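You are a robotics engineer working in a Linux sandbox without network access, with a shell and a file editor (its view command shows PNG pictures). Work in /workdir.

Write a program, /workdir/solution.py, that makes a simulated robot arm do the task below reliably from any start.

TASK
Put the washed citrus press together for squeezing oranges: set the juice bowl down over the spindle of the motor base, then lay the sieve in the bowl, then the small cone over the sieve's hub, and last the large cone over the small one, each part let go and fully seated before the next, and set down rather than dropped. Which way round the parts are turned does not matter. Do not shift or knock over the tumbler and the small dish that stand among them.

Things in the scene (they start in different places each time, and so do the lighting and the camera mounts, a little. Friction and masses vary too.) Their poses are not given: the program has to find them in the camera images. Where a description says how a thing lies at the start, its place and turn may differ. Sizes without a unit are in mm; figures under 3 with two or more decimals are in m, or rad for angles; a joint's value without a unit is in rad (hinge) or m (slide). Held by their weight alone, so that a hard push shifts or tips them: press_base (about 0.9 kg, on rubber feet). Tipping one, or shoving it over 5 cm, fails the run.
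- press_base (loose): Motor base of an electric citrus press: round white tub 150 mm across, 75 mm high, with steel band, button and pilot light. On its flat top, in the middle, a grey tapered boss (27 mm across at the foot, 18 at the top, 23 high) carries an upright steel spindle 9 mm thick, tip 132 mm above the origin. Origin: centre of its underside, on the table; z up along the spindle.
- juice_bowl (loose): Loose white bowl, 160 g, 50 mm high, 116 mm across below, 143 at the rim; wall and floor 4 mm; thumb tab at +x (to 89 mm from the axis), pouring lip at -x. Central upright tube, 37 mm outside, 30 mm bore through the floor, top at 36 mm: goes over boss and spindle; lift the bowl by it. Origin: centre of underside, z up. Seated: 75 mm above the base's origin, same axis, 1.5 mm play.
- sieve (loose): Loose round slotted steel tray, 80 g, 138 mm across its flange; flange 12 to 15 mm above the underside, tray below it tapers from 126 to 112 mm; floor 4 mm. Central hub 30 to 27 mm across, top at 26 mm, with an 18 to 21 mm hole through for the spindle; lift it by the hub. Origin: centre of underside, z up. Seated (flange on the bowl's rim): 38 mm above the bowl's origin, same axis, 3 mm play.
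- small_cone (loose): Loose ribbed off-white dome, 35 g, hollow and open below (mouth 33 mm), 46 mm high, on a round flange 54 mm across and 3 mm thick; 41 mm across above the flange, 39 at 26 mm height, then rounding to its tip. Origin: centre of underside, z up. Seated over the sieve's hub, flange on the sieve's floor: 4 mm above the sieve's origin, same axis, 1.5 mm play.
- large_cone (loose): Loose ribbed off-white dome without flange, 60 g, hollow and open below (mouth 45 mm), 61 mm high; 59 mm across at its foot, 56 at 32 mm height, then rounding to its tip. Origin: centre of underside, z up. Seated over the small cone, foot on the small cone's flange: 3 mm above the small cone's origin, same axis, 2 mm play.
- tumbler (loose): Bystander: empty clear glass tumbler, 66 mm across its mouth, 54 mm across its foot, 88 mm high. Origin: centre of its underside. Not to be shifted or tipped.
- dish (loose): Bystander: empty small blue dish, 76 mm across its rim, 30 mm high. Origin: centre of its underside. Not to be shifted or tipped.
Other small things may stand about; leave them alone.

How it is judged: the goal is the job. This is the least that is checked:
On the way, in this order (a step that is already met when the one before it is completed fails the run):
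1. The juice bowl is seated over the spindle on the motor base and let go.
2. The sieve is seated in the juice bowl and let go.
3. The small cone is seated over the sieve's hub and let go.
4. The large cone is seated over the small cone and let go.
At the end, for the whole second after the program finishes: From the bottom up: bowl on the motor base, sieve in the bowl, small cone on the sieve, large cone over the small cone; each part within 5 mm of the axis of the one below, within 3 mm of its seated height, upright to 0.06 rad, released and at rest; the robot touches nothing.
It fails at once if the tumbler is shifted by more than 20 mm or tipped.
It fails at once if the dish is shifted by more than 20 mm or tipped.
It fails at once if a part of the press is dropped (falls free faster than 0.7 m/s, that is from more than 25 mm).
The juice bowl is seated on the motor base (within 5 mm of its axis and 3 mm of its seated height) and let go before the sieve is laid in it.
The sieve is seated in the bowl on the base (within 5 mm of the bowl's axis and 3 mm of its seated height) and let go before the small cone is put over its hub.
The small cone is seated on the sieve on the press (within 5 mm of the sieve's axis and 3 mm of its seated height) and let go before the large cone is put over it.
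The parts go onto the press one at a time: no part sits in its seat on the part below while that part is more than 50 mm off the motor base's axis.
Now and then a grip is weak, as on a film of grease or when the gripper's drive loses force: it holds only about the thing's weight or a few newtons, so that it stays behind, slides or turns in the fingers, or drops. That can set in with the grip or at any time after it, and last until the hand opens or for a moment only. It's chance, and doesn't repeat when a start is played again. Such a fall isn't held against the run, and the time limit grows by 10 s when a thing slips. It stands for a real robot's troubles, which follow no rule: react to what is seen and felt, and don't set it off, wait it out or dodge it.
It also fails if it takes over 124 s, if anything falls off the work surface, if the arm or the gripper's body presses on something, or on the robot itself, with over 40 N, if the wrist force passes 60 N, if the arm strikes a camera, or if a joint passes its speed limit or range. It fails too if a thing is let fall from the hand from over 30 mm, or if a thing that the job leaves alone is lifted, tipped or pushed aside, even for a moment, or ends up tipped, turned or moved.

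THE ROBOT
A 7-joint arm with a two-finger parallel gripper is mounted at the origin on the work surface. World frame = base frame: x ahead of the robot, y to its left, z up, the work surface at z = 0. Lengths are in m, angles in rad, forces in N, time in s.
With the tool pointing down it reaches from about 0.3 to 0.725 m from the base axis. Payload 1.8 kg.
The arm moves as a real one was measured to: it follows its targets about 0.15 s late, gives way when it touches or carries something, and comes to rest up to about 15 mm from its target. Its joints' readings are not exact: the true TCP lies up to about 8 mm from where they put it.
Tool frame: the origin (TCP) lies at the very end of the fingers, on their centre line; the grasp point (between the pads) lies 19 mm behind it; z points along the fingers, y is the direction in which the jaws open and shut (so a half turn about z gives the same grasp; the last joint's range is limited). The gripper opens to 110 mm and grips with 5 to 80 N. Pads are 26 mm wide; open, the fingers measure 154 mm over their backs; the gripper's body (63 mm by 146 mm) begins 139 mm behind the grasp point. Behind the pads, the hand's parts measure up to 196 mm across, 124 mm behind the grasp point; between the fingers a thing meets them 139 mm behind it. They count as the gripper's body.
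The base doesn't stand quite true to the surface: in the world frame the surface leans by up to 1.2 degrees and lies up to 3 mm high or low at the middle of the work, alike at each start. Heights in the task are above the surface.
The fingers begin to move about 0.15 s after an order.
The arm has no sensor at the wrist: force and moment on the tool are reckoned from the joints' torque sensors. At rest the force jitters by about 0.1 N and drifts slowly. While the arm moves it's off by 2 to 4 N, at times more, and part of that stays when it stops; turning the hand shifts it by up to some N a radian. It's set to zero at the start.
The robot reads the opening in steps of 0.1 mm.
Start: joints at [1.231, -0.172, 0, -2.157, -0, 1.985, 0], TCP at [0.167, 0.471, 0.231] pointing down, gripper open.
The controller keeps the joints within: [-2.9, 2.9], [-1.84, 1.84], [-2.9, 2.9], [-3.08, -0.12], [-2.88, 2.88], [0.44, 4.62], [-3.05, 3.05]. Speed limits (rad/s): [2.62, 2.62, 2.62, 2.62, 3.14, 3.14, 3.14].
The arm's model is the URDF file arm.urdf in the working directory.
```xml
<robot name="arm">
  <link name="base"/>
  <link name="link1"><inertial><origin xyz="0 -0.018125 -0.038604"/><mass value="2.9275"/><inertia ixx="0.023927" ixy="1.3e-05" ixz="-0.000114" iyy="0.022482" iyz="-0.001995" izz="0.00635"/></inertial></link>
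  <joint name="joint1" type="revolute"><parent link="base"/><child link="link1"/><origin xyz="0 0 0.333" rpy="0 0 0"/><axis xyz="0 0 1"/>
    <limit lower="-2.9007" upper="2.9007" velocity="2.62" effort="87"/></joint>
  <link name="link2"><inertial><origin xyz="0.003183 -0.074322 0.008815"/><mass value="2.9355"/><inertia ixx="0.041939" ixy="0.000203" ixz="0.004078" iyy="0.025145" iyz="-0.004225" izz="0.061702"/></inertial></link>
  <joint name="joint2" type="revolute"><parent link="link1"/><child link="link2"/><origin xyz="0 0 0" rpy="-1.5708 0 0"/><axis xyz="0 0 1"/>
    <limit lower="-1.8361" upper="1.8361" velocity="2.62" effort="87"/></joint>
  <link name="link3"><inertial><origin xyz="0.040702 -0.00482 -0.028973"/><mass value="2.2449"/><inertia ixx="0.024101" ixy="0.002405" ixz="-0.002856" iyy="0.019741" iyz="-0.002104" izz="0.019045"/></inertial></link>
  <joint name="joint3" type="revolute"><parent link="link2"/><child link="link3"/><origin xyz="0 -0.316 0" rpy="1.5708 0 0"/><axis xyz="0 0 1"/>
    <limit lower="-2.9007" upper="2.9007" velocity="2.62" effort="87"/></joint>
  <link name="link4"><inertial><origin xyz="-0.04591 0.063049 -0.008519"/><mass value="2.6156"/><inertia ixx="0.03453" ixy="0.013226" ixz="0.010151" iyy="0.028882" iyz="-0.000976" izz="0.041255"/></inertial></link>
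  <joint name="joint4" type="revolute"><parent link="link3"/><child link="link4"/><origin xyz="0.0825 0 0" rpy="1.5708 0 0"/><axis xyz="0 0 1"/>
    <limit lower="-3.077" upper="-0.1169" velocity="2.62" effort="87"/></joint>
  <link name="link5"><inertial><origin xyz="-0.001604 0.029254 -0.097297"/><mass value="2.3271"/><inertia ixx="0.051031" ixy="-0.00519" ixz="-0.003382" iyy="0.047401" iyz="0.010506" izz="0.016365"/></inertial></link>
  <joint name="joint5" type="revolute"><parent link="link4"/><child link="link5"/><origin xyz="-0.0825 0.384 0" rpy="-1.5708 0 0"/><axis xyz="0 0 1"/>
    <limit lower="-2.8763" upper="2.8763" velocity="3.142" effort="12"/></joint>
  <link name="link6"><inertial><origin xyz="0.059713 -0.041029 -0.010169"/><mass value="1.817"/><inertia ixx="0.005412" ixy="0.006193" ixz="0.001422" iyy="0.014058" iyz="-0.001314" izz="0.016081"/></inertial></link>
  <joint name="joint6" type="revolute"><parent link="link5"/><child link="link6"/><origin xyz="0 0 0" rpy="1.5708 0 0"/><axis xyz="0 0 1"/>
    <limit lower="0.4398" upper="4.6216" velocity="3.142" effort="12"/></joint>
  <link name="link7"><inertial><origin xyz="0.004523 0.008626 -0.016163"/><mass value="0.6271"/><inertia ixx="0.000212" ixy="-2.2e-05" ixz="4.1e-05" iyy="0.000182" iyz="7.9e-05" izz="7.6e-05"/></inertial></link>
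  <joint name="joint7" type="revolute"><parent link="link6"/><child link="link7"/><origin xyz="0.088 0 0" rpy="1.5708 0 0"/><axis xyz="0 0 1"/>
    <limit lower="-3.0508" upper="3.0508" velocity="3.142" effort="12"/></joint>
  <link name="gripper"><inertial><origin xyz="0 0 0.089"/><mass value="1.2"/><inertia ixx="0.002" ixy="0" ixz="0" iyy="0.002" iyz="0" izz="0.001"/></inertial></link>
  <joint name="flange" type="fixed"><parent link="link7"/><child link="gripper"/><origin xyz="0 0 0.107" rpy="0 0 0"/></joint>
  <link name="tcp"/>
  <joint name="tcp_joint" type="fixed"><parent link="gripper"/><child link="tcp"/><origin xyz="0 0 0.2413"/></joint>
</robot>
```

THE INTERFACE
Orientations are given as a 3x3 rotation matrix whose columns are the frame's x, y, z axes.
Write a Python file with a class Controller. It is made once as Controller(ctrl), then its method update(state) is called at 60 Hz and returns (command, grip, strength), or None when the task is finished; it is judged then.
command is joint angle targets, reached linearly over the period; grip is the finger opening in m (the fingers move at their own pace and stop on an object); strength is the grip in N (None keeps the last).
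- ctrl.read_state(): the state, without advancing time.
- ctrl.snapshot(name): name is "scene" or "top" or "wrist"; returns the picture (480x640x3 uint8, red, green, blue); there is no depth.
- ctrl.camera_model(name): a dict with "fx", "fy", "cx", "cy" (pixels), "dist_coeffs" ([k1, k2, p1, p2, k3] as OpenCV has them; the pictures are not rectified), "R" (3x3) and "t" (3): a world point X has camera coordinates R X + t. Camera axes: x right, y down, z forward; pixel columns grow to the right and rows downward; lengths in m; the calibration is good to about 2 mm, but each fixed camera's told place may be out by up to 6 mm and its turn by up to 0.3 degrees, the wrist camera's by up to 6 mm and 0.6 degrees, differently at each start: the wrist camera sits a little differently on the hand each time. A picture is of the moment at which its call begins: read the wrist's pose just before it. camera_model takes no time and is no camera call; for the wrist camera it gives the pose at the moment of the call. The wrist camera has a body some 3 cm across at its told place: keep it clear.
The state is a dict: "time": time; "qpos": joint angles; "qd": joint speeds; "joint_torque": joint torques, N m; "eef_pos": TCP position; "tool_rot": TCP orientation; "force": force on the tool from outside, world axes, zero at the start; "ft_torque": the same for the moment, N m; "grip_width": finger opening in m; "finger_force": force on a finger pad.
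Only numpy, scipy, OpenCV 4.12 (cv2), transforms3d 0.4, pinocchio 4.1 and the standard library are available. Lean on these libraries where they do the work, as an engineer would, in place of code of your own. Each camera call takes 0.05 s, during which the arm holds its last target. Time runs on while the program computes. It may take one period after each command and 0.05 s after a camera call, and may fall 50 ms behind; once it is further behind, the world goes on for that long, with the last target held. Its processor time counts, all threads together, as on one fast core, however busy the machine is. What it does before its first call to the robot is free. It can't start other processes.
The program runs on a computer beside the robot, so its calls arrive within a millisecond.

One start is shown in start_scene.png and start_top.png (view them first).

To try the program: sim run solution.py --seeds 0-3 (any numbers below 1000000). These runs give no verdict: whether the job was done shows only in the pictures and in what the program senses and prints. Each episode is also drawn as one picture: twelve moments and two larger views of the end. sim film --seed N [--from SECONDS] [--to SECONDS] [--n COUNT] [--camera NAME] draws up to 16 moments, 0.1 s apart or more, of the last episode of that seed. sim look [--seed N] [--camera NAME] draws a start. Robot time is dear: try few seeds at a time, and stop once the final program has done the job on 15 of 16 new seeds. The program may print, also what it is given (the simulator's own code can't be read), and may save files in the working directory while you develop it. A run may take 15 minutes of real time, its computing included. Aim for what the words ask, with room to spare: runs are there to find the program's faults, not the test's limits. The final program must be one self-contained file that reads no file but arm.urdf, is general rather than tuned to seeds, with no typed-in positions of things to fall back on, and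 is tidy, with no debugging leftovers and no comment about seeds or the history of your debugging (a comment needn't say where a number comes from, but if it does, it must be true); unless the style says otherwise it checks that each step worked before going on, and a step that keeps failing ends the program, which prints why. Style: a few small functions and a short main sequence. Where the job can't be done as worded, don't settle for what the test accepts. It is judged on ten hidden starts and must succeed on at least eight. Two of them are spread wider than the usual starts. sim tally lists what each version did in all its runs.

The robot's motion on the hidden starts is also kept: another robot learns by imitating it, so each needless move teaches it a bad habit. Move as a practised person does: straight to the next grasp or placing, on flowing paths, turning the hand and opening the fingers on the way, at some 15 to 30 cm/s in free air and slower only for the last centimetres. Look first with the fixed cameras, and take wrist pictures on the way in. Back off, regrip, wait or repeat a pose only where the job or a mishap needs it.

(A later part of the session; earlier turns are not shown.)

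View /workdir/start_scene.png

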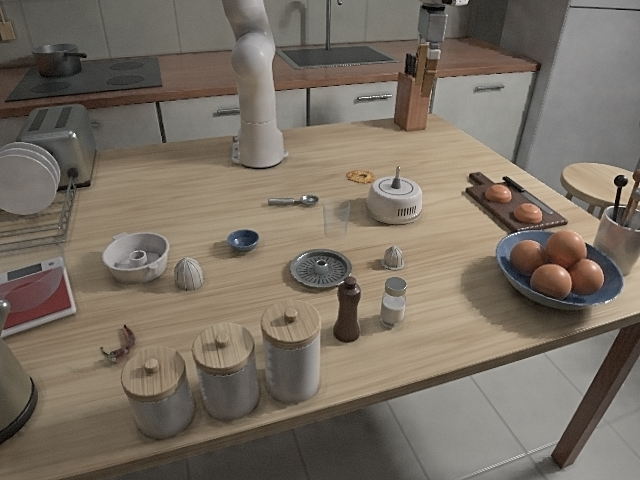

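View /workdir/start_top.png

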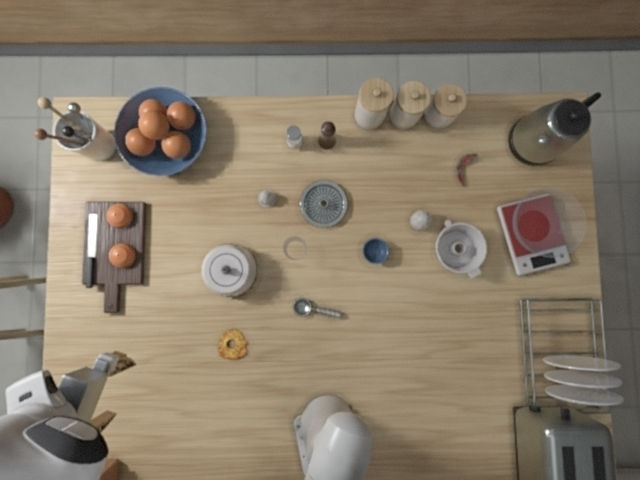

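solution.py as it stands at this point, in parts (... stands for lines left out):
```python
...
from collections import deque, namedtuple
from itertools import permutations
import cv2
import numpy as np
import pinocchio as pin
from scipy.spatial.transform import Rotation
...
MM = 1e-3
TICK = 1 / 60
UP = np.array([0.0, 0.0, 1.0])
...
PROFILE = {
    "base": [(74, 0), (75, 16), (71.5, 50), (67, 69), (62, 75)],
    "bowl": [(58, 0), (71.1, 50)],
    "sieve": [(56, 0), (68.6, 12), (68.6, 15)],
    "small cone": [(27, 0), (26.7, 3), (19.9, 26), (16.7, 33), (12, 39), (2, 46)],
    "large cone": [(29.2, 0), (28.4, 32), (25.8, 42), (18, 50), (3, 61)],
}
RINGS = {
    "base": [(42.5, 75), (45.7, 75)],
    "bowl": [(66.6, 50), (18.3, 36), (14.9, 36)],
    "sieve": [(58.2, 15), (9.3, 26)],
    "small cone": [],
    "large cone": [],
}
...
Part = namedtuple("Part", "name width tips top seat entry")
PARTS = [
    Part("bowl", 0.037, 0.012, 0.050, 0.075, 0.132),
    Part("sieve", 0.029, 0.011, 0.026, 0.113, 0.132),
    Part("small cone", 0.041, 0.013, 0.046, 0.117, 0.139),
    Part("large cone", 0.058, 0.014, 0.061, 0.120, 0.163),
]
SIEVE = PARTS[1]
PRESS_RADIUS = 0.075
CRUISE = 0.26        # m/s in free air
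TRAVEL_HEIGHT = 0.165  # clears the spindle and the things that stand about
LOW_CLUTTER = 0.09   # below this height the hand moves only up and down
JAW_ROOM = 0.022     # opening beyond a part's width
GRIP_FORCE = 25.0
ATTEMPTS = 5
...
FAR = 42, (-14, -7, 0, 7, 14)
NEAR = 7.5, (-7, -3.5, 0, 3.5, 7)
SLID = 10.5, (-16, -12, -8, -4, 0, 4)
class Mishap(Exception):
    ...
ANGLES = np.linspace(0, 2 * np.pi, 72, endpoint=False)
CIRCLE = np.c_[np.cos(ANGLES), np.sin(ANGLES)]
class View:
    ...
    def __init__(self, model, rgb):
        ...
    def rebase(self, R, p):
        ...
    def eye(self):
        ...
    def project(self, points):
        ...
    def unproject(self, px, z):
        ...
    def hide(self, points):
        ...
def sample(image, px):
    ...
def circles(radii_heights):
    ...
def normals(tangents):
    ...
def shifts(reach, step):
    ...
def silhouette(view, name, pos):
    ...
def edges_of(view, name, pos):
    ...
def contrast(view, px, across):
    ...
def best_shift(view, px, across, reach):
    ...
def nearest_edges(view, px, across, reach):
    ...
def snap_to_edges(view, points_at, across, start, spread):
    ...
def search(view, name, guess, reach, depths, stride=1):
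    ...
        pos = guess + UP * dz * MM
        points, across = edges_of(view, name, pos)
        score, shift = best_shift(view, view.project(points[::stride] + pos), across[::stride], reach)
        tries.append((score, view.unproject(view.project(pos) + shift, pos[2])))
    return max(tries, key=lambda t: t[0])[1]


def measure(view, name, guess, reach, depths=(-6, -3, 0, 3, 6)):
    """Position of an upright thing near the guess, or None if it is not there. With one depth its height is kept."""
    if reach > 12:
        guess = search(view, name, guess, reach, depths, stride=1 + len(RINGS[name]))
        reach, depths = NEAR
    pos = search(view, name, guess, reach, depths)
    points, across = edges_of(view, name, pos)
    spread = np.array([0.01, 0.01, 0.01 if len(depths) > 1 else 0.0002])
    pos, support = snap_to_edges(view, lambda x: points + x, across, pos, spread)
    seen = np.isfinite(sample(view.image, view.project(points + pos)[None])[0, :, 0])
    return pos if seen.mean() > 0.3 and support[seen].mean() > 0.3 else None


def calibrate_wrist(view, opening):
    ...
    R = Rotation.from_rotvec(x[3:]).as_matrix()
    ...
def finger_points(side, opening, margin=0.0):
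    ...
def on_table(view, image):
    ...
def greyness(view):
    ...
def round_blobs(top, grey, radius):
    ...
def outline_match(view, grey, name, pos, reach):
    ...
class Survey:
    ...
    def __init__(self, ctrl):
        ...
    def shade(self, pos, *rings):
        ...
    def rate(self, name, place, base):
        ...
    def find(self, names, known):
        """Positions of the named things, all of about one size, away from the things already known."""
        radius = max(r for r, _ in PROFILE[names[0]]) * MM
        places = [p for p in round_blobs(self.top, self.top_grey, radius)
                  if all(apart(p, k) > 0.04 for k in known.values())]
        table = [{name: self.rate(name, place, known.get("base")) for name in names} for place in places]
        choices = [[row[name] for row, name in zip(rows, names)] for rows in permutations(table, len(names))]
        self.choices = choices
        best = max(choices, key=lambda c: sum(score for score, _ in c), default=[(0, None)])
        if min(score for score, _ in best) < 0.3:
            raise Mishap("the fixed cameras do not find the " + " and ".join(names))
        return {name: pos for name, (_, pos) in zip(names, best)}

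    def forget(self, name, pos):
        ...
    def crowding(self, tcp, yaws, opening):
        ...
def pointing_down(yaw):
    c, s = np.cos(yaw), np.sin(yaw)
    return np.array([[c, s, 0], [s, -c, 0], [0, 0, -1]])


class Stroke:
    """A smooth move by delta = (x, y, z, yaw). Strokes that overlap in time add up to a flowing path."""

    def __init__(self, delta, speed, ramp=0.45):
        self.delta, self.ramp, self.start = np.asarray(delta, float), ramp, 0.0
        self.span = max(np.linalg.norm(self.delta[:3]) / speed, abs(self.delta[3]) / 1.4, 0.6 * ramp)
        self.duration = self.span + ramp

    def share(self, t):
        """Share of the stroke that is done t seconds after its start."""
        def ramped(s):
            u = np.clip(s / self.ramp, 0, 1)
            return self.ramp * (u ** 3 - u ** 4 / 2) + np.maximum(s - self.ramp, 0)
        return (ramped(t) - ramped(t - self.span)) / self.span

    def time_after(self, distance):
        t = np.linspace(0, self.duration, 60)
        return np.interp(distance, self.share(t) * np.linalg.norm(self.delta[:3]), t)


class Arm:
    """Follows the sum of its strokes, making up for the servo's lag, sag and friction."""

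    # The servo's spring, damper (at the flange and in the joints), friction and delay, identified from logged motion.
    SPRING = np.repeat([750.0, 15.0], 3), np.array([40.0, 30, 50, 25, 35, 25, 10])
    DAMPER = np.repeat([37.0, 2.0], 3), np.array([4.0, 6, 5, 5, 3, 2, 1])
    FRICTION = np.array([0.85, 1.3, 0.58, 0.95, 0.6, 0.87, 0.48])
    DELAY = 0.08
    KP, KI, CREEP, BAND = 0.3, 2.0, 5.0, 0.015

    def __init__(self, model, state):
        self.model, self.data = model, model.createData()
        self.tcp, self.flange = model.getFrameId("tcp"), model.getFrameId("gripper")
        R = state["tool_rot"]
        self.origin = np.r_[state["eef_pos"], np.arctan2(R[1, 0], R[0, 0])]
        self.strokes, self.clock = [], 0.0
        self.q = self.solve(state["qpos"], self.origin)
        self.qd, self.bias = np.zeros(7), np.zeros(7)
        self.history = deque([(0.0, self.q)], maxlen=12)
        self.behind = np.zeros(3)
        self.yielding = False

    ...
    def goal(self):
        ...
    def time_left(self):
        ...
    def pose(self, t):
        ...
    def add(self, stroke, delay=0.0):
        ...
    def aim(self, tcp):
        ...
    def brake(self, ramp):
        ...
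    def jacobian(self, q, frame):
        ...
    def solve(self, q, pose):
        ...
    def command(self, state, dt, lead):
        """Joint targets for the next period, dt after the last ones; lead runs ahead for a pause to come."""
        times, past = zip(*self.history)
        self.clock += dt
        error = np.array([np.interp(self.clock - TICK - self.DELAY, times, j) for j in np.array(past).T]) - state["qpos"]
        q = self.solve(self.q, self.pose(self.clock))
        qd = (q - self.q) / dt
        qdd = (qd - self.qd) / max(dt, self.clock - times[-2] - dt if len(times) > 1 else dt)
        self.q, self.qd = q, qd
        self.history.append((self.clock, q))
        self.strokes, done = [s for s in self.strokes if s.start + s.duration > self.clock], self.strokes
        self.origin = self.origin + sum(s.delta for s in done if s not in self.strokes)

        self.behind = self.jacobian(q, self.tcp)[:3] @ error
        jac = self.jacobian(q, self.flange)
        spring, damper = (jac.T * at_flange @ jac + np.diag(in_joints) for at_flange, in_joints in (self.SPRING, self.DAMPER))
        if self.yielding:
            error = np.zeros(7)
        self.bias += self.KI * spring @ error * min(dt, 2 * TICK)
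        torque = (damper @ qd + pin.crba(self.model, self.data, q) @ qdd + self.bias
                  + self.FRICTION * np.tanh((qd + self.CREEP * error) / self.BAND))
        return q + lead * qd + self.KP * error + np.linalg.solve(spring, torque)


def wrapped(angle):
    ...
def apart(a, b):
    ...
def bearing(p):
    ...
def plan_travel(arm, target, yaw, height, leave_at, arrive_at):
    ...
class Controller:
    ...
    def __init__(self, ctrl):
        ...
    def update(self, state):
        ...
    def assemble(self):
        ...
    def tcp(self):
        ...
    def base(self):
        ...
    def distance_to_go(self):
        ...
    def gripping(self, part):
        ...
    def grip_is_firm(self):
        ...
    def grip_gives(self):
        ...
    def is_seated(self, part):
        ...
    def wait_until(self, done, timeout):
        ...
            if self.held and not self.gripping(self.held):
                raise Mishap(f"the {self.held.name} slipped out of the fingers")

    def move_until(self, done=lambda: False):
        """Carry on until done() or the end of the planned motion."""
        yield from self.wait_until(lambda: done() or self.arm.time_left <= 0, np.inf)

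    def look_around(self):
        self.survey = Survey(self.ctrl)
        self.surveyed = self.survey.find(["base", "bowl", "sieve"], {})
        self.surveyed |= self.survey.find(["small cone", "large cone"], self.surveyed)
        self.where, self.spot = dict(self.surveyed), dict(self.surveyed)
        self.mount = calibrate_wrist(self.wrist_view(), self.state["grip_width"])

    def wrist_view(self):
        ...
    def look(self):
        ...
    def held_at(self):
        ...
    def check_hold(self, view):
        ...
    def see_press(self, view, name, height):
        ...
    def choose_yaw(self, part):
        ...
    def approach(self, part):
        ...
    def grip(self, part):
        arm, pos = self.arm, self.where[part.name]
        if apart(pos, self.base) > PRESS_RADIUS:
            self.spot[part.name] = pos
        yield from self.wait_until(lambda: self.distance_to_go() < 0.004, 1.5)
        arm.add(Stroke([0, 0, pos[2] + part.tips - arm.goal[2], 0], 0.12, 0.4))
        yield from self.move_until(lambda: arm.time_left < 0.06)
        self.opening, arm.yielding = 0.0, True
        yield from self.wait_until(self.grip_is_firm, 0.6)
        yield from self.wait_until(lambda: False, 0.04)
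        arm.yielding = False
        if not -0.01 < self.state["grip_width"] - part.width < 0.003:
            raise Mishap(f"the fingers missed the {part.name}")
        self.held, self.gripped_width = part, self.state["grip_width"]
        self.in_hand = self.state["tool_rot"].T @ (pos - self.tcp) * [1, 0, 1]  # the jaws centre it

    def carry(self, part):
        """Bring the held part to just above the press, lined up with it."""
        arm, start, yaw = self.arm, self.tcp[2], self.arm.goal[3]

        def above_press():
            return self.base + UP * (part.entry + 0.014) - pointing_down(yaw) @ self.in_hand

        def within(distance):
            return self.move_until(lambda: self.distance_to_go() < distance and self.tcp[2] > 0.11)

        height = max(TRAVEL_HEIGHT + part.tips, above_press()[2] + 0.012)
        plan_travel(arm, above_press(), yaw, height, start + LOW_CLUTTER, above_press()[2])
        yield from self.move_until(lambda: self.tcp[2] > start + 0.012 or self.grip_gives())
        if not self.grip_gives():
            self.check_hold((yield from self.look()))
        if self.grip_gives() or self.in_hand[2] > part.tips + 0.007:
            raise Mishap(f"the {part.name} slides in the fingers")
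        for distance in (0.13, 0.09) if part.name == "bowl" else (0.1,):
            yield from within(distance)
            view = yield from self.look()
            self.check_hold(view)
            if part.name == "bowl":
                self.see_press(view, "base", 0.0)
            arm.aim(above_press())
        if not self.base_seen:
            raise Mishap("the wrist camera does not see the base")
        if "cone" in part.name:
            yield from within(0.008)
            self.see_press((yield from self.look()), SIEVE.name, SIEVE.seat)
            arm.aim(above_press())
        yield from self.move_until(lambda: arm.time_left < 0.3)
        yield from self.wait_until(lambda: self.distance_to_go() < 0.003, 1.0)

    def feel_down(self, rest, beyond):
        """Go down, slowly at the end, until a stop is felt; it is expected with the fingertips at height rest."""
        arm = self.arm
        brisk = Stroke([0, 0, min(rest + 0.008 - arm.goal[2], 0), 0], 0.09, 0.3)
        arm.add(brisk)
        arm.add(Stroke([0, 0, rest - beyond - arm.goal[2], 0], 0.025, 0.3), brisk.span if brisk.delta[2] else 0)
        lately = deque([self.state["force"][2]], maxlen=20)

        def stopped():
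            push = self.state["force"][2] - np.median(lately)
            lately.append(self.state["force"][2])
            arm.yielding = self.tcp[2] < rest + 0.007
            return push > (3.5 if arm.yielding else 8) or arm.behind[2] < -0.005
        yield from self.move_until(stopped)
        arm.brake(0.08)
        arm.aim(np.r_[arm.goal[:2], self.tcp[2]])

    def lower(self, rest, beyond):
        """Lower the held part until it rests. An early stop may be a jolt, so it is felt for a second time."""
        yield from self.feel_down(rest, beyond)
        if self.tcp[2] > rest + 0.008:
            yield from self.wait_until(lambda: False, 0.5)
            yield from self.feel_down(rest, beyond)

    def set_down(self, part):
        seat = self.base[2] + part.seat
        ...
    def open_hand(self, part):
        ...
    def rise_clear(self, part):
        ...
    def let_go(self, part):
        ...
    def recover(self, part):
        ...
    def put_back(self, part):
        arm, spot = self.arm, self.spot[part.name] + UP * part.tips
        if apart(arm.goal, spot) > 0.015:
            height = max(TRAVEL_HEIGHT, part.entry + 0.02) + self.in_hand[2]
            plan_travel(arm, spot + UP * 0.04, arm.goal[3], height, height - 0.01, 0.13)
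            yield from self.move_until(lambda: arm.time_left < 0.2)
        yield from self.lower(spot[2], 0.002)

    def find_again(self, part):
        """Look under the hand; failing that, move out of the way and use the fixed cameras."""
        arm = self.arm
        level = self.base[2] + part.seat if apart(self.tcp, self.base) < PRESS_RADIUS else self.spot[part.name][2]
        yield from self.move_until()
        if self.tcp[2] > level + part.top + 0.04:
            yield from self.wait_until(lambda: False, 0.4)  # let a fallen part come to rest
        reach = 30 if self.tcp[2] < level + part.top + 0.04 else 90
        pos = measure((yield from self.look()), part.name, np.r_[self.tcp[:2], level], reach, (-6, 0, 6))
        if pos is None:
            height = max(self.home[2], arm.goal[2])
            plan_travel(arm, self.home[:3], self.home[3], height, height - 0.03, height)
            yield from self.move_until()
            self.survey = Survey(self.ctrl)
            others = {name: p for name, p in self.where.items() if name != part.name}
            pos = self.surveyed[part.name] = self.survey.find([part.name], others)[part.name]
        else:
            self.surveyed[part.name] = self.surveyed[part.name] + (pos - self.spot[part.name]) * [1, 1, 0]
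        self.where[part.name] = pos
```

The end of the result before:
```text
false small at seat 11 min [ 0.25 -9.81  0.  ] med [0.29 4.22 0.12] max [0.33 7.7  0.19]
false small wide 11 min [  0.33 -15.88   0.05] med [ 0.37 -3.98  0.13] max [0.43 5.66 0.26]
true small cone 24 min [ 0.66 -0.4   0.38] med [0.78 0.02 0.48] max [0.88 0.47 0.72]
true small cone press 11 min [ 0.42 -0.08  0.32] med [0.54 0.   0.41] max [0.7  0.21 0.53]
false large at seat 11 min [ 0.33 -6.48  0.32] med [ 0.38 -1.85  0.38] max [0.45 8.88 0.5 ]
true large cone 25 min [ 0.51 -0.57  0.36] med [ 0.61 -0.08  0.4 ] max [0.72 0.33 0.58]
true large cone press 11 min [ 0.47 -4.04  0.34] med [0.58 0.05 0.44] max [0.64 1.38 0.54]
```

```bash
cd /workdir; python - <<'E'
s=open('solution.py').read()
def rep(a,b):
    global s
    assert a in s,a
    s=s.replace(a,b)
rep("depths=(-6, -3, 0, 3, 6)):","depths=(-6, -3, 0, 3, 6), min_support=0.3):")
rep("support[seen].mean() > 0.3 ","support[seen].mean() > min_support ")
rep("        self.choices = choices\n","")
rep('''        times, past = zip(*self.history)
        self.clock += dt
        error = np.array([np.interp(self.clock - TICK - self.DELAY, times, j) for j in np.array(past).T]) - state["qpos"]
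''','''        self.clock += dt
        times, past = zip(*self.history)
        due = [np.interp(self.clock - TICK - self.DELAY, times, joint) for joint in np.transpose(past)]
        error = due - state["qpos"]
''')
rep('''        qdd = (qd - self.qd) / max(dt, self.clock - times[-2] - dt if len(times) > 1 else dt)
        self.q, self.qd = q, qd
        self.history.append((self.clock, q))
        self.strokes, done = [s for s in self.strokes if s.start + s.duration > self.clock], self.strokes
        self.origin = self.origin + sum(s.delta for s in done if s not in self.strokes)
''','''        qdd = (qd - self.qd) / max(dt, self.dt)
        self.q, self.qd, self.dt = q, qd, dt
        self.history.append((self.clock, q))
        self.origin = self.origin + sum(s.delta for s in self.strokes if s.start + s.duration <= self.clock)
        self.strokes = [s for s in self.strokes if s.start + s.duration > self.clock]
''')
rep('''        self.strokes, self.clock = [], 0.0
''','''        self.strokes, self.clock, self.dt = [], 0.0, TICK
''')
rep('''        self.behind = np.zeros(3)
        self.yielding = False
''','''        self.behind = np.zeros(3)  # from the TCP to where it should be by now
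        self.yielding = False      # in contact: do not fight what pushes the hand
''')
rep('''    KP, KI, CREEP, BAND = 0.3, 2.0, 5.0, 0.015
''','''    KP, KI = 0.3, 2.0
    CREEP, BAND = 5.0, 0.015  # friction is also made up for toward a standing error, fading in over BAND rad/s
''')
rep('''        spring, damper = (jac.T * at_flange @ jac + np.diag(in_joints) for at_flange, in_joints in (self.SPRING, self.DAMPER))
''','''        spring, damper = (jac.T * at_flange @ jac + np.diag(in_joints)
                          for at_flange, in_joints in (self.SPRING, self.DAMPER))
''')
rep('''        yield from self.move_until(lambda: arm.time_left < 0.06)
''','''        free = self.state["force"][2]
        yield from self.move_until(lambda: arm.time_left < 0.06 or self.state["force"][2] > free + 10)
        if arm.time_left >= 0.06:
            self.halt()
            yield from self.move_until()
            raise Mishap(f"the fingers bump into something on the way to the {part.name}")
''')
rep('''        yield from self.move_until(stopped)
        arm.brake(0.08)
        arm.aim(np.r_[arm.goal[:2], self.tcp[2]])
''','''        yield from self.move_until(stopped)
        self.halt()
''')
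rep('''    def feel_down(self''','''    def halt(self):
        """Stop on contact and take the pressure off."""
        self.arm.yielding = True
        self.arm.brake(0.08)
        self.arm.aim(np.r_[self.arm.goal[:2], self.tcp[2]])

    def feel_down(self''')
rep('''        yield from self.feel_down(rest, beyond)
        if self.tcp[2] > rest + 0.008:
            yield from self.wait_until(lambda: False, 0.5)
            yield from self.feel_down(rest, beyond)
''','''        for _ in range(2):
            yield from self.feel_down(rest, beyond)
            if self.tcp[2] < rest + 0.008:
                return
            yield from self.pause(0.5)
''')
rep('''    def look_around(self):''','''    def pause(self, seconds):
        yield from self.wait_until(lambda: False, seconds)

    def look_around(self):''')
for t in ('0.04','0.45','0.4'): rep("self.wait_until(lambda: False, %s)"%t,"self.pause(%s)"%t)
a=s.index("        yield from self.move_until(lambda: self.tcp[2] > start + 0.012 or"); b=s.index("        for distance in (0.13")
s=s[:a]+'''        yield from self.check_lift(part, start)
'''+s[b:]
rep('''    def carry(self, part):''','''    def check_lift(self, part, start):
        """While the part is still above its spot, see and feel that it comes along."""
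        yield from self.move_until(lambda: self.tcp[2] > start + 0.012 or self.grip_gives())
        if not self.grip_gives():
            self.check_hold((yield from self.look()))
        if self.in_hand[2] < part.tips + 0.007:
            yield from self.move_until(lambda: self.tcp[2] > min(start + 0.05, 0.11) or self.grip_gives())
            if not self.grip_gives():
                return
        raise Mishap(f"the {part.name} slides in the fingers")

    def carry(self, part):''')
rep('''            height = max(TRAVEL_HEIGHT, part.entry + 0.02) + self.in_hand[2]
''','''            height = max(TRAVEL_HEIGHT, self.base[2] + part.entry + 0.03) + max(self.in_hand[2], part.tips)
''')
a=s.index("    def find_again")
s=s[:a]+'''    def find_again(self, part):
        """Look under the hand; failing that, move out of the way and use the fixed cameras."""
        on_press = apart(self.tcp, self.base) < PRESS_RADIUS
        level = self.base[2] + part.seat if on_press else self.spot[part.name][2]
        yield from self.move_until()
        fell = self.tcp[2] > level + part.top + 0.04
        if fell:
            yield from self.pause(0.4)
        view = yield from self.look()
        pos = measure(view, part.name, np.r_[self.tcp[:2], level], 90 if fell else 30, (-6, 0, 6),
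                      min_support=0.46 if "cone" in part.name else 0.35)
        if pos is not None and (not on_press or apart(pos, self.base) < 0.035):
            self.surveyed[part.name] = self.surveyed[part.name] + (pos - self.spot[part.name]) * [1, 1, 0]
        else:
            height = max(self.home[2], self.arm.goal[2])
            plan_travel(self.arm, self.home[:3], self.home[3], height, height - 0.03, height)
            yield from self.move_until()
            self.survey = Survey(self.ctrl)
            others = {name: p for name, p in self.where.items() if name != part.name}
            pos = self.surveyed[part.name] = self.survey.find([part.name], others)[part.name]
        self.where[part.name] = pos
'''
open('solution.py','w').write(s)
E
cat solution.py; awk 'length>120{print FILENAME": "FNR}' solution.py
```

```text
"""Assembles the citrus press: bowl, sieve, small cone and large cone go onto the motor base.

The fixed cameras find the parts. On the way in, the wrist camera measures the part, how it
sits in the hand, and its seat. Each part is lowered until it is felt to rest, let go and checked.
"""
from collections import deque, namedtuple
from itertools import permutations

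import cv2
import numpy as np
import pinocchio as pin
from scipy.spatial.transform import Rotation

cv2.setNumThreads(1)

MM = 1e-3
TICK = 1 / 60
UP = np.array([0.0, 0.0, 1.0])

# ---------------------------------------------------------------- the parts

# Profiles and visible circular edges of the round things, as (radius, height) in mm.
PROFILE = {
    "base": [(74, 0), (75, 16), (71.5, 50), (67, 69), (62, 75)],
    "bowl": [(58, 0), (71.1, 50)],
    "sieve": [(56, 0), (68.6, 12), (68.6, 15)],
    "small cone": [(27, 0), (26.7, 3), (19.9, 26), (16.7, 33), (12, 39), (2, 46)],
    "large cone": [(29.2, 0), (28.4, 32), (25.8, 42), (18, 50), (3, 61)],
}
RINGS = {
    "base": [(42.5, 75), (45.7, 75)],
    "bowl": [(66.6, 50), (18.3, 36), (14.9, 36)],
    "sieve": [(58.2, 15), (9.3, 26)],
    "small cone": [],
    "large cone": [],
}

# width: where it is gripped; tips: fingertip height above its origin; top: its height;
# seat: its seated height above the base's origin; entry: height of the press before it goes on.
Part = namedtuple("Part", "name width tips top seat entry")
PARTS = [
    Part("bowl", 0.037, 0.012, 0.050, 0.075, 0.132),
    Part("sieve", 0.029, 0.011, 0.026, 0.113, 0.132),
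    Part("small cone", 0.041, 0.013, 0.046, 0.117, 0.139),
    Part("large cone", 0.058, 0.014, 0.061, 0.120, 0.163),
]
SIEVE = PARTS[1]
PRESS_RADIUS = 0.075

CRUISE = 0.26        # m/s in free air
TRAVEL_HEIGHT = 0.165  # clears the spindle and the things that stand about
LOW_CLUTTER = 0.09   # below this height the hand moves only up and down
JAW_ROOM = 0.022     # opening beyond a part's width
GRIP_FORCE = 25.0
ATTEMPTS = 5

# How widely the wrist picture is searched: reach in pixels, and heights to try in mm.
FAR = 42, (-14, -7, 0, 7, 14)
NEAR = 7.5, (-7, -3.5, 0, 3.5, 7)
SLID = 10.5, (-16, -12, -8, -4, 0, 4)


class Mishap(Exception):
    """A step did not work."""


# ---------------------------------------------------------------- pictures

ANGLES = np.linspace(0, 2 * np.pi, 72, endpoint=False)
CIRCLE = np.c_[np.cos(ANGLES), np.sin(ANGLES)]


class View:
    """A picture with its camera. Channels: warmth (log red/blue, which ignores shadows) and log brightness."""

    def __init__(self, model, rgb):
        self.focal = np.array([model["fx"], model["fy"]])
        self.centre = np.array([model["cx"], model["cy"]])
        self.k1 = model["dist_coeffs"][0]
        self.R, self.t = model["R"], model["t"]
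        log = cv2.log(cv2.GaussianBlur(rgb.astype(np.float32), (0, 0), 0.7) + 8)
        self.image = cv2.transform(log, np.array([[3, 0, -3], [0, 1, 0]], np.float32))

    def rebase(self, R, p):
        """Use the frame with pose (R, p) in the present frame from now on."""
        self.R, self.t = self.R @ R, self.t + self.R @ p

    @property
    def eye(self):
        return -self.R.T @ self.t

    def project(self, points):
        cam = points @ self.R.T + self.t
        u = cam[..., :2] / cam[..., 2:]
        return u * (1 + self.k1 * (u * u).sum(-1, keepdims=True)) * self.focal + self.centre

    def unproject(self, px, z):
        u = (px - self.centre) / self.focal
        u = u / (1 + self.k1 * (u * u).sum(-1, keepdims=True))
        ray = np.concatenate([u, np.ones_like(u[..., :1])], -1) @ self.R
        return self.eye + ray * ((z - self.eye[2]) / ray[..., 2:])

    def hide(self, points):
        """Blank out the convex hull of the points."""
        hull = cv2.convexHull(self.project(points).astype(np.int32))
        cv2.fillConvexPoly(self.image, hull, (np.nan, np.nan))
        cv2.polylines(self.image, [hull], True, (np.nan, np.nan), 7)


def sample(image, px):
    """Image values at an (m, n, 2) array of pixels; NaN where hidden or outside the picture."""
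    return cv2.remap(image, px.astype(np.float32), None, cv2.INTER_LINEAR, borderValue=(np.nan, np.nan))


def circles(radii_heights):
    return np.concatenate([np.c_[CIRCLE * r, np.full(len(CIRCLE), z)] for r, z in radii_heights]) * MM


def normals(tangents):
    return tangents[:, ::-1] * [1, -1] / np.linalg.norm(tangents, axis=1, keepdims=True)


def shifts(reach, step):
    r = np.arange(-reach, reach + 0.1, step)
    return np.stack(np.meshgrid(r, r), -1).reshape(-1, 1, 2)


def silhouette(view, name, pos):
    """Points on a thing's outline, relative to its origin; CIRCLE holds their normals in the picture."""
    points = circles(PROFILE[name])
    return points[(view.project(points + pos) @ CIRCLE.T).argmax(0)]


def edges_of(view, name, pos):
    """A thing's visible edge points, relative to its origin, and their normals in the picture."""
    points, across = [silhouette(view, name, pos)], [CIRCLE]
    for ring in RINGS[name]:
        points.append(circles([ring]))
        px = view.project(points[-1] + pos)
        across.append(normals(np.roll(px, 1, 0) - np.roll(px, -1, 0)))
    return np.concatenate(points), np.concatenate(across)


def contrast(view, px, across):
    step = sample(view.image, px + 0.8 * across) - sample(view.image, px - 0.8 * across)
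    return np.fmax(np.sqrt(step[..., 0] ** 2 + step[..., 1] ** 2), 0)


def best_shift(view, px, across, reach):
    """The shift in the picture that puts most of the points on edges, and its score."""
    tried, px, across = (a.astype(np.float32) for a in (shifts(reach, 1.5), px, across))
    score = np.tanh(contrast(view, px + tried, across) / 0.3).sum(1)
    return score.max(), tried[score.argmax(), 0]


def nearest_edges(view, px, across, reach):
    """For each point, the distance along its normal to a near, strong edge, and a weight."""
    r = np.arange(-reach, reach + 0.01, 0.25)
    c = contrast(view, px[:, None] + r[:, None] * across[:, None], across[:, None])
    c = c * np.pad((c[:, 1:-1] >= c[:, :-2]) & (c[:, 1:-1] >= c[:, 2:]), ((0, 0), (1, 1)))
    best = (c * np.exp(-((r / reach) ** 2))).argmax(1)
    return r[best], np.tanh(c[np.arange(len(best)), best] / 0.3)


def snap_to_edges(view, points_at, across, start, spread):
    """Robust Gauss-Newton fit of points_at(x) to the edges. Returns x and each point's support, 0 to 1."""
    x = start
    for reach in (4, 3, 2, 2):
        px = view.project(points_at(x))
        offset, weight = nearest_edges(view, px, across, reach)
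        jac = np.stack([((view.project(points_at(x + d)) - px) * across).sum(1) / 1e-4
                        for d in np.eye(len(x)) * 1e-4], 1)
        step = np.zeros(len(x))
        for _ in range(4):
            w = weight / (1 + ((offset - jac @ step) / (0.3 * reach)) ** 2)
            step = np.linalg.solve(jac.T * w @ jac + np.diag(spread ** -2.0),
                                   jac.T @ (w * offset) + (start - x) / spread ** 2)
        x = x + step
    return x, weight * (np.abs(offset - jac @ step) < 1.2)


def search(view, name, guess, reach, depths, stride=1):
    """The position within reach (pixels) and depths (mm) of the guess that best fits the edges."""
    tries = []
    for dz in depths:
        pos = guess + UP * dz * MM
        points, across = edges_of(view, name, pos)
        score, shift = best_shift(view, view.project(points[::stride] + pos), across[::stride], reach)
        tries.append((score, view.unproject(view.project(pos) + shift, pos[2])))
    return max(tries, key=lambda t: t[0])[1]


def measure(view, name, guess, reach, depths=(-6, -3, 0, 3, 6), min_support=0.3):
    """Position of an upright thing near the guess, or None if it is not there. With one depth its height is kept."""
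    if reach > 12:
        guess = search(view, name, guess, reach, depths, stride=1 + len(RINGS[name]))
        reach, depths = NEAR
    pos = search(view, name, guess, reach, depths)
    points, across = edges_of(view, name, pos)
    spread = np.array([0.01, 0.01, 0.01 if len(depths) > 1 else 0.0002])
    pos, support = snap_to_edges(view, lambda x: points + x, across, pos, spread)
    seen = np.isfinite(sample(view.image, view.project(points + pos)[None])[0, :, 0])
    return pos if seen.mean() > 0.3 and support[seen].mean() > min_support else None


def calibrate_wrist(view, opening):
    """Correction (R, p) to the wrist camera's told mount, from the fingers' inner edges; view in the tool frame."""
    edge = np.r_[np.c_[np.linspace(-10, 10, 16), np.zeros(16)], np.c_[np.full(32, -13), np.linspace(-100, -3, 32)]] * MM
    points = np.concatenate([np.insert(edge, 1, side * opening / 2, axis=1) for side in (-1, 1)])
    along = np.where(points[:, 2:] == 0, [MM, 0, 0], [0, 0, MM])
    px, eye = view.project(points), view.eye
    across = normals(view.project(points + along) - px)
    near_tips = points[:, 2] > -0.05
    _, shift = best_shift(view, px[near_tips], across[near_tips], 21)
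    start = np.r_[view.unproject(view.project(np.zeros(3)) + shift, 0), 0, 0, 0]
    x, support = snap_to_edges(view, lambda x: Rotation.from_rotvec(x[3:]).apply(points - eye) + eye + x[:3],
                               across, start, np.repeat([0.004, 0.006], 3))
    if support.mean() < 0.25:
        raise Mishap("the wrist camera does not see the fingers")
    R = Rotation.from_rotvec(x[3:]).as_matrix()
    return R, eye + x[:3] - R @ eye


def finger_points(side, opening, margin=0.0):
    """Corners of one finger and its carriage, in the tool frame."""
    return np.array([(x, side * (opening / 2 + y), -z)
                     for z, thick in ((0, 0.002), (0.03, 0.014), (0.06, 0.023), (0.09, 0.03), (0.12, 0.04))
                     for y in (0, (thick + margin) / 2, thick + margin)
                     for x in (-0.013 - margin, 0, 0.013 + margin)])


# ---------------------------------------------------------------- the fixed cameras

def on_table(view, image):
    """The image's median over the work area."""
    area = np.stack(np.meshgrid(np.linspace(0.3, 0.65, 20), np.linspace(-0.35, 0.35, 30), 0), -1)[:, :, 0]
    return np.nanmedian(sample(image, view.project(area)))


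def greyness(view):
    """0 on the wooden table, about 1 on white and steel, more on blue and below 0 on red."""
    warmth = view.image[..., 0]
    wood = on_table(view, warmth)
    for tolerance in (0.35, 0.2):
        bare = cv2.erode((np.abs(1 - warmth / wood) < tolerance).astype(np.float32), np.ones((5, 5))) + 1e-3
        wood = cv2.blur(np.where(bare > 0.5, warmth, wood) * bare, (61, 61)) / cv2.blur(bare, (61, 61))
    return 1 - warmth / wood


def round_blobs(top, grey, radius):
    """The places within the arm's reach that look most like a grey disc of this radius from above."""
    r = radius * top.focal[0] / top.eye[2]
    half = int(r + 6)
    d = np.hypot(*np.mgrid[-half:half + 1, -half:half + 1])
    disc, ring = d < r, (d > r + 2) & (d < r + 6)
    response = cv2.filter2D(grey.clip(0, 0.8) * (grey < 1.5), -1, disc / disc.sum() - ring / ring.sum())
    rows, cols = np.nonzero((response == cv2.dilate(response, np.ones((half, half)))) & (response > 0.1))
    places = top.unproject(np.c_[cols, rows][np.argsort(-response[rows, cols])], 0.03) * [1, 1, 0]
    return [p for p in places if 0.25 < np.linalg.norm(p) < 0.79 and p[0] > 0.1][:10]


def outline_match(view, grey, name, pos, reach):
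    """How well a thing's outline parts grey from wood, at the best place near pos."""
    tried = shifts(reach, 0.75)
    px = view.project(silhouette(view, name, pos) + pos) + tried
    inside, outside = (sample(grey, px + d * CIRCLE).clip(0, 1) for d in (-1.5, 1.5))
    score = np.nan_to_num(inside - outside).mean(1)
    return score.max(), view.unproject(view.project(pos) + tried[score.argmax(), 0], 0)


class Survey:
    """The table as the two fixed cameras see it."""

    def __init__(self, ctrl):
        self.top, self.scene = (View(ctrl.camera_model(n), ctrl.snapshot(n)) for n in ("top", "scene"))
        self.top_grey, self.scene_grey = greyness(self.top), greyness(self.scene)
        # Clutter is whatever is not bare table; the clear tumbler shows only as a faint grey ring.
        brightness = self.top.image[..., 1]
        dark = brightness < on_table(self.top, brightness) - 0.55
        self.clutter = ((self.top_grey > 0.12) | (self.top_grey < -0.35) | dark).astype(np.uint8)

    def shade(self, pos, *rings):
        """Median greyness on these circles about pos, from above."""
        return np.median(sample(self.top_grey, self.top.project(circles(rings) + pos)[None]))

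    def rate(self, name, place, base):
        """How much the blob at this place looks like the named thing, and the thing's position if it is."""
        score, pos = outline_match(self.top, self.top_grey, name, place, 4.5)
        score += outline_match(self.scene, self.scene_grey, name, pos, 7.5)[0]
        if "cone" in name:  # off-white: less grey than the base, unlike steel things of that size
            score -= 2.5 * max(self.shade(pos, (8, 30), (15, 30)) / self.shade(base, (30, 75)) - 0.87, 0)
        if name == "bowl":  # the table shows through its bore
            score += 0.4 * np.clip(self.shade(pos, (35, 20)) - self.shade(pos, (3, 18)), 0, 1)
        return score, pos

    def find(self, names, known):
        """Positions of the named things, all of about one size, away from the things already known."""
        radius = max(r for r, _ in PROFILE[names[0]]) * MM
        places = [p for p in round_blobs(self.top, self.top_grey, radius)
                  if all(apart(p, k) > 0.04 for k in known.values())]
        table = [{name: self.rate(name, place, known.get("base")) for name in names} for place in places]
        choices = [[row[name] for row, name in zip(rows, names)] for rows in permutations(table, len(names))]
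        best = max(choices, key=lambda c: sum(score for score, _ in c), default=[(0, None)])
        if min(score for score, _ in best) < 0.3:
            raise Mishap("the fixed cameras do not find the " + " and ".join(names))
        return {name: pos for name, (_, pos) in zip(names, best)}

    def forget(self, name, pos):
        """Take a thing off the clutter map."""
        hull = cv2.convexHull(self.top.project(circles(PROFILE[name]) + pos).astype(np.int32))
        cv2.fillConvexPoly(self.clutter, hull, 0)
        cv2.polylines(self.clutter, [hull], True, 0, 7)

    def crowding(self, tcp, yaws, opening):
        """For each yaw, the share of the room around the open fingers that other things show in."""
        solid = cv2.morphologyEx(self.clutter, cv2.MORPH_CLOSE, cv2.getStructuringElement(cv2.MORPH_ELLIPSE, (21, 21)))
        room = np.concatenate([finger_points(side, opening, m) for side in (-1, 1) for m in (0.005, 0.015, 0.025)])
        px = self.top.project(np.stack([room @ pointing_down(yaw).T + tcp for yaw in yaws]))
        return np.nan_to_num(sample(solid.astype(np.float32), px)).mean(1)
< truncated lines 320-505 >
...l.read_state()
        dt = np.clip(state["time"] - self.last_time, TICK, 5 * TICK)
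        self.last_time = state["time"]
        return self.arm.command(state, dt, lead), self.opening, GRIP_FORCE

    def assemble(self):
        self.look_around()
        for part in PARTS:
            for _ in range(ATTEMPTS):
                try:
                    yield from self.approach(part)
                    yield from self.grip(part)
                    yield from self.carry(part)
                    yield from self.set_down(part)
                    yield from self.let_go(part)
                except Mishap as why:
                    print(f"At {self.state['time']:.1f} s {why}.")
                    yield from self.recover(part)
                if self.is_seated(part):
                    break
            else:
                raise Mishap(f"the {part.name} is not seated after {ATTEMPTS} attempts")
            if "cone" not in part.name:  # the wide parts give the best measure of the press
                self.where["base"] = self.where[part.name] - UP * part.seat
        self.rise_clear(PARTS[-1])
        yield from self.move_until()
        print("The press is assembled.")

    # ---- sensing

    @property
    def tcp(self):
        return self.state["eef_pos"]

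    @property
    def base(self):
        return self.where["base"]

    def distance_to_go(self):
        return apart(self.arm.goal, self.tcp)

    def gripping(self, part):
        return self.state["grip_width"] > 0.6 * part.width

    def grip_is_firm(self):
        return self.state["finger_force"] > 0.85 * GRIP_FORCE

    def grip_gives(self):
        return not self.grip_is_firm() or abs(self.state["grip_width"] - self.gripped_width) > 0.0005

    def is_seated(self, part):
        pos, seat = self.where[part.name], self.base + UP * part.seat
        return apart(pos, seat) < 0.007 and abs(pos[2] - seat[2]) < 0.01

    def wait_until(self, done, timeout):
        """Carry on until done() or the timeout, and notice if the held part is lost meanwhile."""
        end = self.state["time"] + timeout
        while not done() and self.state["time"] < end:
            yield
            if self.held and not self.gripping(self.held):
                raise Mishap(f"the {self.held.name} slipped out of the fingers")

    def move_until(self, done=lambda: False):
        """Carry on until done() or the end of the planned motion."""
        yield from self.wait_until(lambda: done() or self.arm.time_left <= 0, np.inf)

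    def pause(self, seconds):
        yield from self.wait_until(lambda: False, seconds)

    def look_around(self):
        self.survey = Survey(self.ctrl)
        self.surveyed = self.survey.find(["base", "bowl", "sieve"], {})
        self.surveyed |= self.survey.find(["small cone", "large cone"], self.surveyed)
        self.where, self.spot = dict(self.surveyed), dict(self.surveyed)
        self.mount = calibrate_wrist(self.wrist_view(), self.state["grip_width"])

    def wrist_view(self):
        """A wrist picture, in the tool frame."""
        self.state = self.ctrl.read_state()
        view = View(self.ctrl.camera_model("wrist"), self.ctrl.snapshot("wrist"))
        view.rebase(self.state["tool_rot"], self.tcp)
        return view

    def look(self):
        """A wrist picture taken on the move, in the world frame, with the fingers blanked out."""
        yield 1.5 * TICK
        view = self.wrist_view()
        view.rebase(*self.mount)
        for side in (-1, 1):
            view.hide(finger_points(side, self.state["grip_width"]))
        R = self.state["tool_rot"]
        view.rebase(R.T, -R.T @ self.tcp)
        return view

    def held_at(self):
        return self.tcp + self.state["tool_rot"] @ self.in_hand

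    def check_hold(self, view):
        """Measure how the part sits in the hand."""
        may_have_slid = self.grip_gives() or "cone" not in self.held.name  # a sliding cone is felt to narrow
        pos = measure(view, self.held.name, self.held_at(), *(SLID if may_have_slid else (6, (-2, 0, 2, 4))))
        if pos is not None:
            self.in_hand = self.state["tool_rot"].T @ (pos - self.tcp)
        elif self.grip_gives():
            raise Mishap(f"the {self.held.name} has turned in the fingers")

    def see_press(self, view, name, height):
        """Update the base's position from the named thing on the press, if enough of it shows past the held part."""
        view.hide(circles(PROFILE[self.held.name]) + self.held_at())
        window = FAR if not self.base_seen else NEAR if name == "base" else (7.5, (0,))
        pos = measure(view, name, self.base + UP * height, *window)
        if pos is not None:
            self.where["base"], self.base_seen = pos - UP * height, True

    # ---- steps

    def choose_yaw(self, part):
        """The least turn that leaves the fingers room and, for the bowl, lets the camera see the base ahead."""
        now, pos = self.arm.goal[3], self.where[part.name]
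        self.survey.forget(part.name, self.surveyed[part.name])
        yaws = now + np.radians(np.arange(-180, 180, 10))
        twist = np.maximum(abs(yaws - bearing(pos)), abs(yaws - bearing(self.base)))
        cost = 0.04 * abs(yaws - now) + 10 * np.maximum(twist - 2.5, 0)
        if not self.base_seen:
            cost += np.maximum(abs(wrapped(yaws - bearing(self.base - pos))) - 0.9, 0)
        if "cone" in part.name:
            cost += self.survey.crowding(self.surveyed[part.name] + UP * part.tips, yaws, part.width + JAW_ROOM)
        return yaws[cost.argmin()]

    def approach(self, part):
        """Bring the open hand to just above the part, measuring the part on the way in."""
        arm, pos = self.arm, self.where[part.name]
        hover = UP * (part.top + 0.02)
        if apart(pos, self.tcp) < 0.02 and self.tcp[2] < (pos + hover)[2] + 0.03:
            arm.aim(np.r_[pos[:2], arm.goal[2]])
            return
        leave_at = max(LOW_CLUTTER, pos[2] + part.top)
        if apart(self.tcp, self.base) < PRESS_RADIUS:
            leave_at = self.base[2] + part.entry
        height = max(TRAVEL_HEIGHT, leave_at + 0.03, (pos + hover)[2])
        plan_travel(arm, pos + hover, self.choose_yaw(part), height, leave_at, 0.13)
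        self.opening = part.width + JAW_ROOM
        for due, window in ((lambda: self.distance_to_go() < 0.02, FAR), (lambda: self.tcp[2] < arm.goal[2] + 0.04, NEAR)):
            yield from self.move_until(due)
            pos = measure((yield from self.look()), part.name, pos, *window)
            if pos is None:
                raise Mishap(f"the {part.name} is not where it was seen")
            arm.aim(pos + hover)
        if not self.base_seen:  # the fixed cameras are out by much the same for everything
            offset = (pos - self.surveyed[part.name]) * [1, 1, 0]
            self.where = {name: p + offset for name, p in self.surveyed.items()}
        self.where[part.name] = pos

    def grip(self, part):
        arm, pos = self.arm, self.where[part.name]
        if apart(pos, self.base) > PRESS_RADIUS:
            self.spot[part.name] = pos
        yield from self.wait_until(lambda: self.distance_to_go() < 0.004, 1.5)
        arm.add(Stroke([0, 0, pos[2] + part.tips - arm.goal[2], 0], 0.12, 0.4))
        free = self.state["force"][2]
        yield from self.move_until(lambda: arm.time_left < 0.06 or self.state["force"][2] > free + 10)
        if arm.time_left >= 0.06:
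            self.halt()
            yield from self.move_until()
            raise Mishap(f"the fingers bump into something on the way to the {part.name}")
        self.opening, arm.yielding = 0.0, True
        yield from self.wait_until(self.grip_is_firm, 0.6)
        yield from self.pause(0.04)
        arm.yielding = False
        if not -0.01 < self.state["grip_width"] - part.width < 0.003:
            raise Mishap(f"the fingers missed the {part.name}")
        self.held, self.gripped_width = part, self.state["grip_width"]
        self.in_hand = self.state["tool_rot"].T @ (pos - self.tcp) * [1, 0, 1]  # the jaws centre it

    def check_lift(self, part, start):
        """While the part is still above its spot, see and feel that it comes along."""
        yield from self.move_until(lambda: self.tcp[2] > start + 0.012 or self.grip_gives())
        if not self.grip_gives():
            self.check_hold((yield from self.look()))
        if self.in_hand[2] < part.tips + 0.007:
            yield from self.move_until(lambda: self.tcp[2] > min(start + 0.05, 0.11) or self.grip_gives())
            if not self.grip_gives():
                return
        raise Mishap(f"the {part.name} slides in the fingers")

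    def carry(self, part):
        """Bring the held part to just above the press, lined up with it."""
        arm, start, yaw = self.arm, self.tcp[2], self.arm.goal[3]

        def above_press():
            return self.base + UP * (part.entry + 0.014) - pointing_down(yaw) @ self.in_hand

        def within(distance):
            return self.move_until(lambda: self.distance_to_go() < distance and self.tcp[2] > 0.11)

        height = max(TRAVEL_HEIGHT + part.tips, above_press()[2] + 0.012)
        plan_travel(arm, above_press(), yaw, height, start + LOW_CLUTTER, above_press()[2])
        yield from self.check_lift(part, start)
        for distance in (0.13, 0.09) if part.name == "bowl" else (0.1,):
            yield from within(distance)
            view = yield from self.look()
            self.check_hold(view)
            if part.name == "bowl":
                self.see_press(view, "base", 0.0)
            arm.aim(above_press())
        if not self.base_seen:
            raise Mishap("the wrist camera does not see the base")
        if "cone" in part.name:
            yield from within(0.008)
            self.see_press((yield from self.look()), SIEVE.name, SIEVE.seat)
            arm.aim(above_press())
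        yield from self.move_until(lambda: arm.time_left < 0.3)
        yield from self.wait_until(lambda: self.distance_to_go() < 0.003, 1.0)

    def halt(self):
        """Stop on contact and take the pressure off."""
        self.arm.yielding = True
        self.arm.brake(0.08)
        self.arm.aim(np.r_[self.arm.goal[:2], self.tcp[2]])

    def feel_down(self, rest, beyond):
        """Go down, slowly at the end, until a stop is felt; it is expected with the fingertips at height rest."""
        arm = self.arm
        brisk = Stroke([0, 0, min(rest + 0.008 - arm.goal[2], 0), 0], 0.09, 0.3)
        arm.add(brisk)
        arm.add(Stroke([0, 0, rest - beyond - arm.goal[2], 0], 0.025, 0.3), brisk.span if brisk.delta[2] else 0)
        lately = deque([self.state["force"][2]], maxlen=20)

        def stopped():
            push = self.state["force"][2] - np.median(lately)
            lately.append(self.state["force"][2])
            arm.yielding = self.tcp[2] < rest + 0.007
            return push > (3.5 if arm.yielding else 8) or arm.behind[2] < -0.005
        yield from self.move_until(stopped)
        self.halt()

    def lower(self, rest, beyond):
        """Lower the held part until it rests. An early stop may be a jolt, so it is felt for a second time."""
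        for _ in range(2):
            yield from self.feel_down(rest, beyond)
            if self.tcp[2] < rest + 0.008:
                return
            yield from self.pause(0.5)

    def set_down(self, part):
        seat = self.base[2] + part.seat
        yield from self.lower(seat + self.in_hand[2], 0.012)
        if self.held_at()[2] > seat + 0.01:
            self.check_hold((yield from self.look()))
        if self.held_at()[2] > seat + 0.01:
            raise Mishap(f"the {part.name} catches above its seat")

    def open_hand(self, part):
        self.held, self.opening = None, part.width + JAW_ROOM
        yield from self.wait_until(lambda: self.state["grip_width"] > part.width + 0.006, 1.0)
        self.arm.yielding = False

    def rise_clear(self, part):
        height = self.base[2] + max(part.entry, part.seat + part.top) + 0.035
        if height > self.arm.goal[2] + 0.005:
            self.arm.add(Stroke([0, 0, height - self.arm.goal[2], 0], 0.2))

    def let_go(self, part):
        """Open the hand, rise, and check on the way up that the part sits in its seat."""
        start = self.tcp[2]
        yield from self.open_hand(part)
        self.rise_clear(part)
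        yield from self.move_until(lambda: self.tcp[2] > start + 0.012)
        pos = measure((yield from self.look()), part.name, self.base + UP * part.seat, 10.5)
        if pos is not None:
            self.where[part.name] = pos
        if not self.is_seated(part):
            raise Mishap(f"the {part.name} is not seen in its seat")

    # ---- after a mishap

    def recover(self, part):
        """Empty the hand safely and find the part again."""
        self.arm.yielding = False
        yield
        self.arm.brake(0.3)
        try:
            yield from self.pause(0.45)
            if self.held:
                yield from self.put_back(part)
        except Mishap:  # the part has left the fingers
            self.arm.brake(0.3)
        yield from self.open_hand(part)
        yield from self.find_again(part)

    def put_back(self, part):
        arm, spot = self.arm, self.spot[part.name] + UP * part.tips
        if apart(arm.goal, spot) > 0.015:
            height = max(TRAVEL_HEIGHT, self.base[2] + part.entry + 0.03) + max(self.in_hand[2], part.tips)
            plan_travel(arm, spot + UP * 0.04, arm.goal[3], height, height - 0.01, 0.13)
            yield from self.move_until(lambda: arm.time_left < 0.2)
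        yield from self.lower(spot[2], 0.002)

    def find_again(self, part):
        """Look under the hand; failing that, move out of the way and use the fixed cameras."""
        on_press = apart(self.tcp, self.base) < PRESS_RADIUS
        level = self.base[2] + part.seat if on_press else self.spot[part.name][2]
        yield from self.move_until()
        fell = self.tcp[2] > level + part.top + 0.04
        if fell:
            yield from self.pause(0.4)
        view = yield from self.look()
        pos = measure(view, part.name, np.r_[self.tcp[:2], level], 90 if fell else 30, (-6, 0, 6),
                      min_support=0.46 if "cone" in part.name else 0.35)
        if pos is not None and (not on_press or apart(pos, self.base) < 0.035):
            self.surveyed[part.name] = self.surveyed[part.name] + (pos - self.spot[part.name]) * [1, 1, 0]
        else:
            height = max(self.home[2], self.arm.goal[2])
            plan_travel(self.arm, self.home[:3], self.home[3], height, height - 0.03, height)
            yield from self.move_until()
            self.survey = Survey(self.ctrl)
            others = {name: p for name, p in self.where.items() if name != part.name}
            pos = self.surveyed[part.name] = self.survey.find([part.name], others)[part.name]
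        self.where[part.name] = pos
solution.py: 453
solution.py: 647
```

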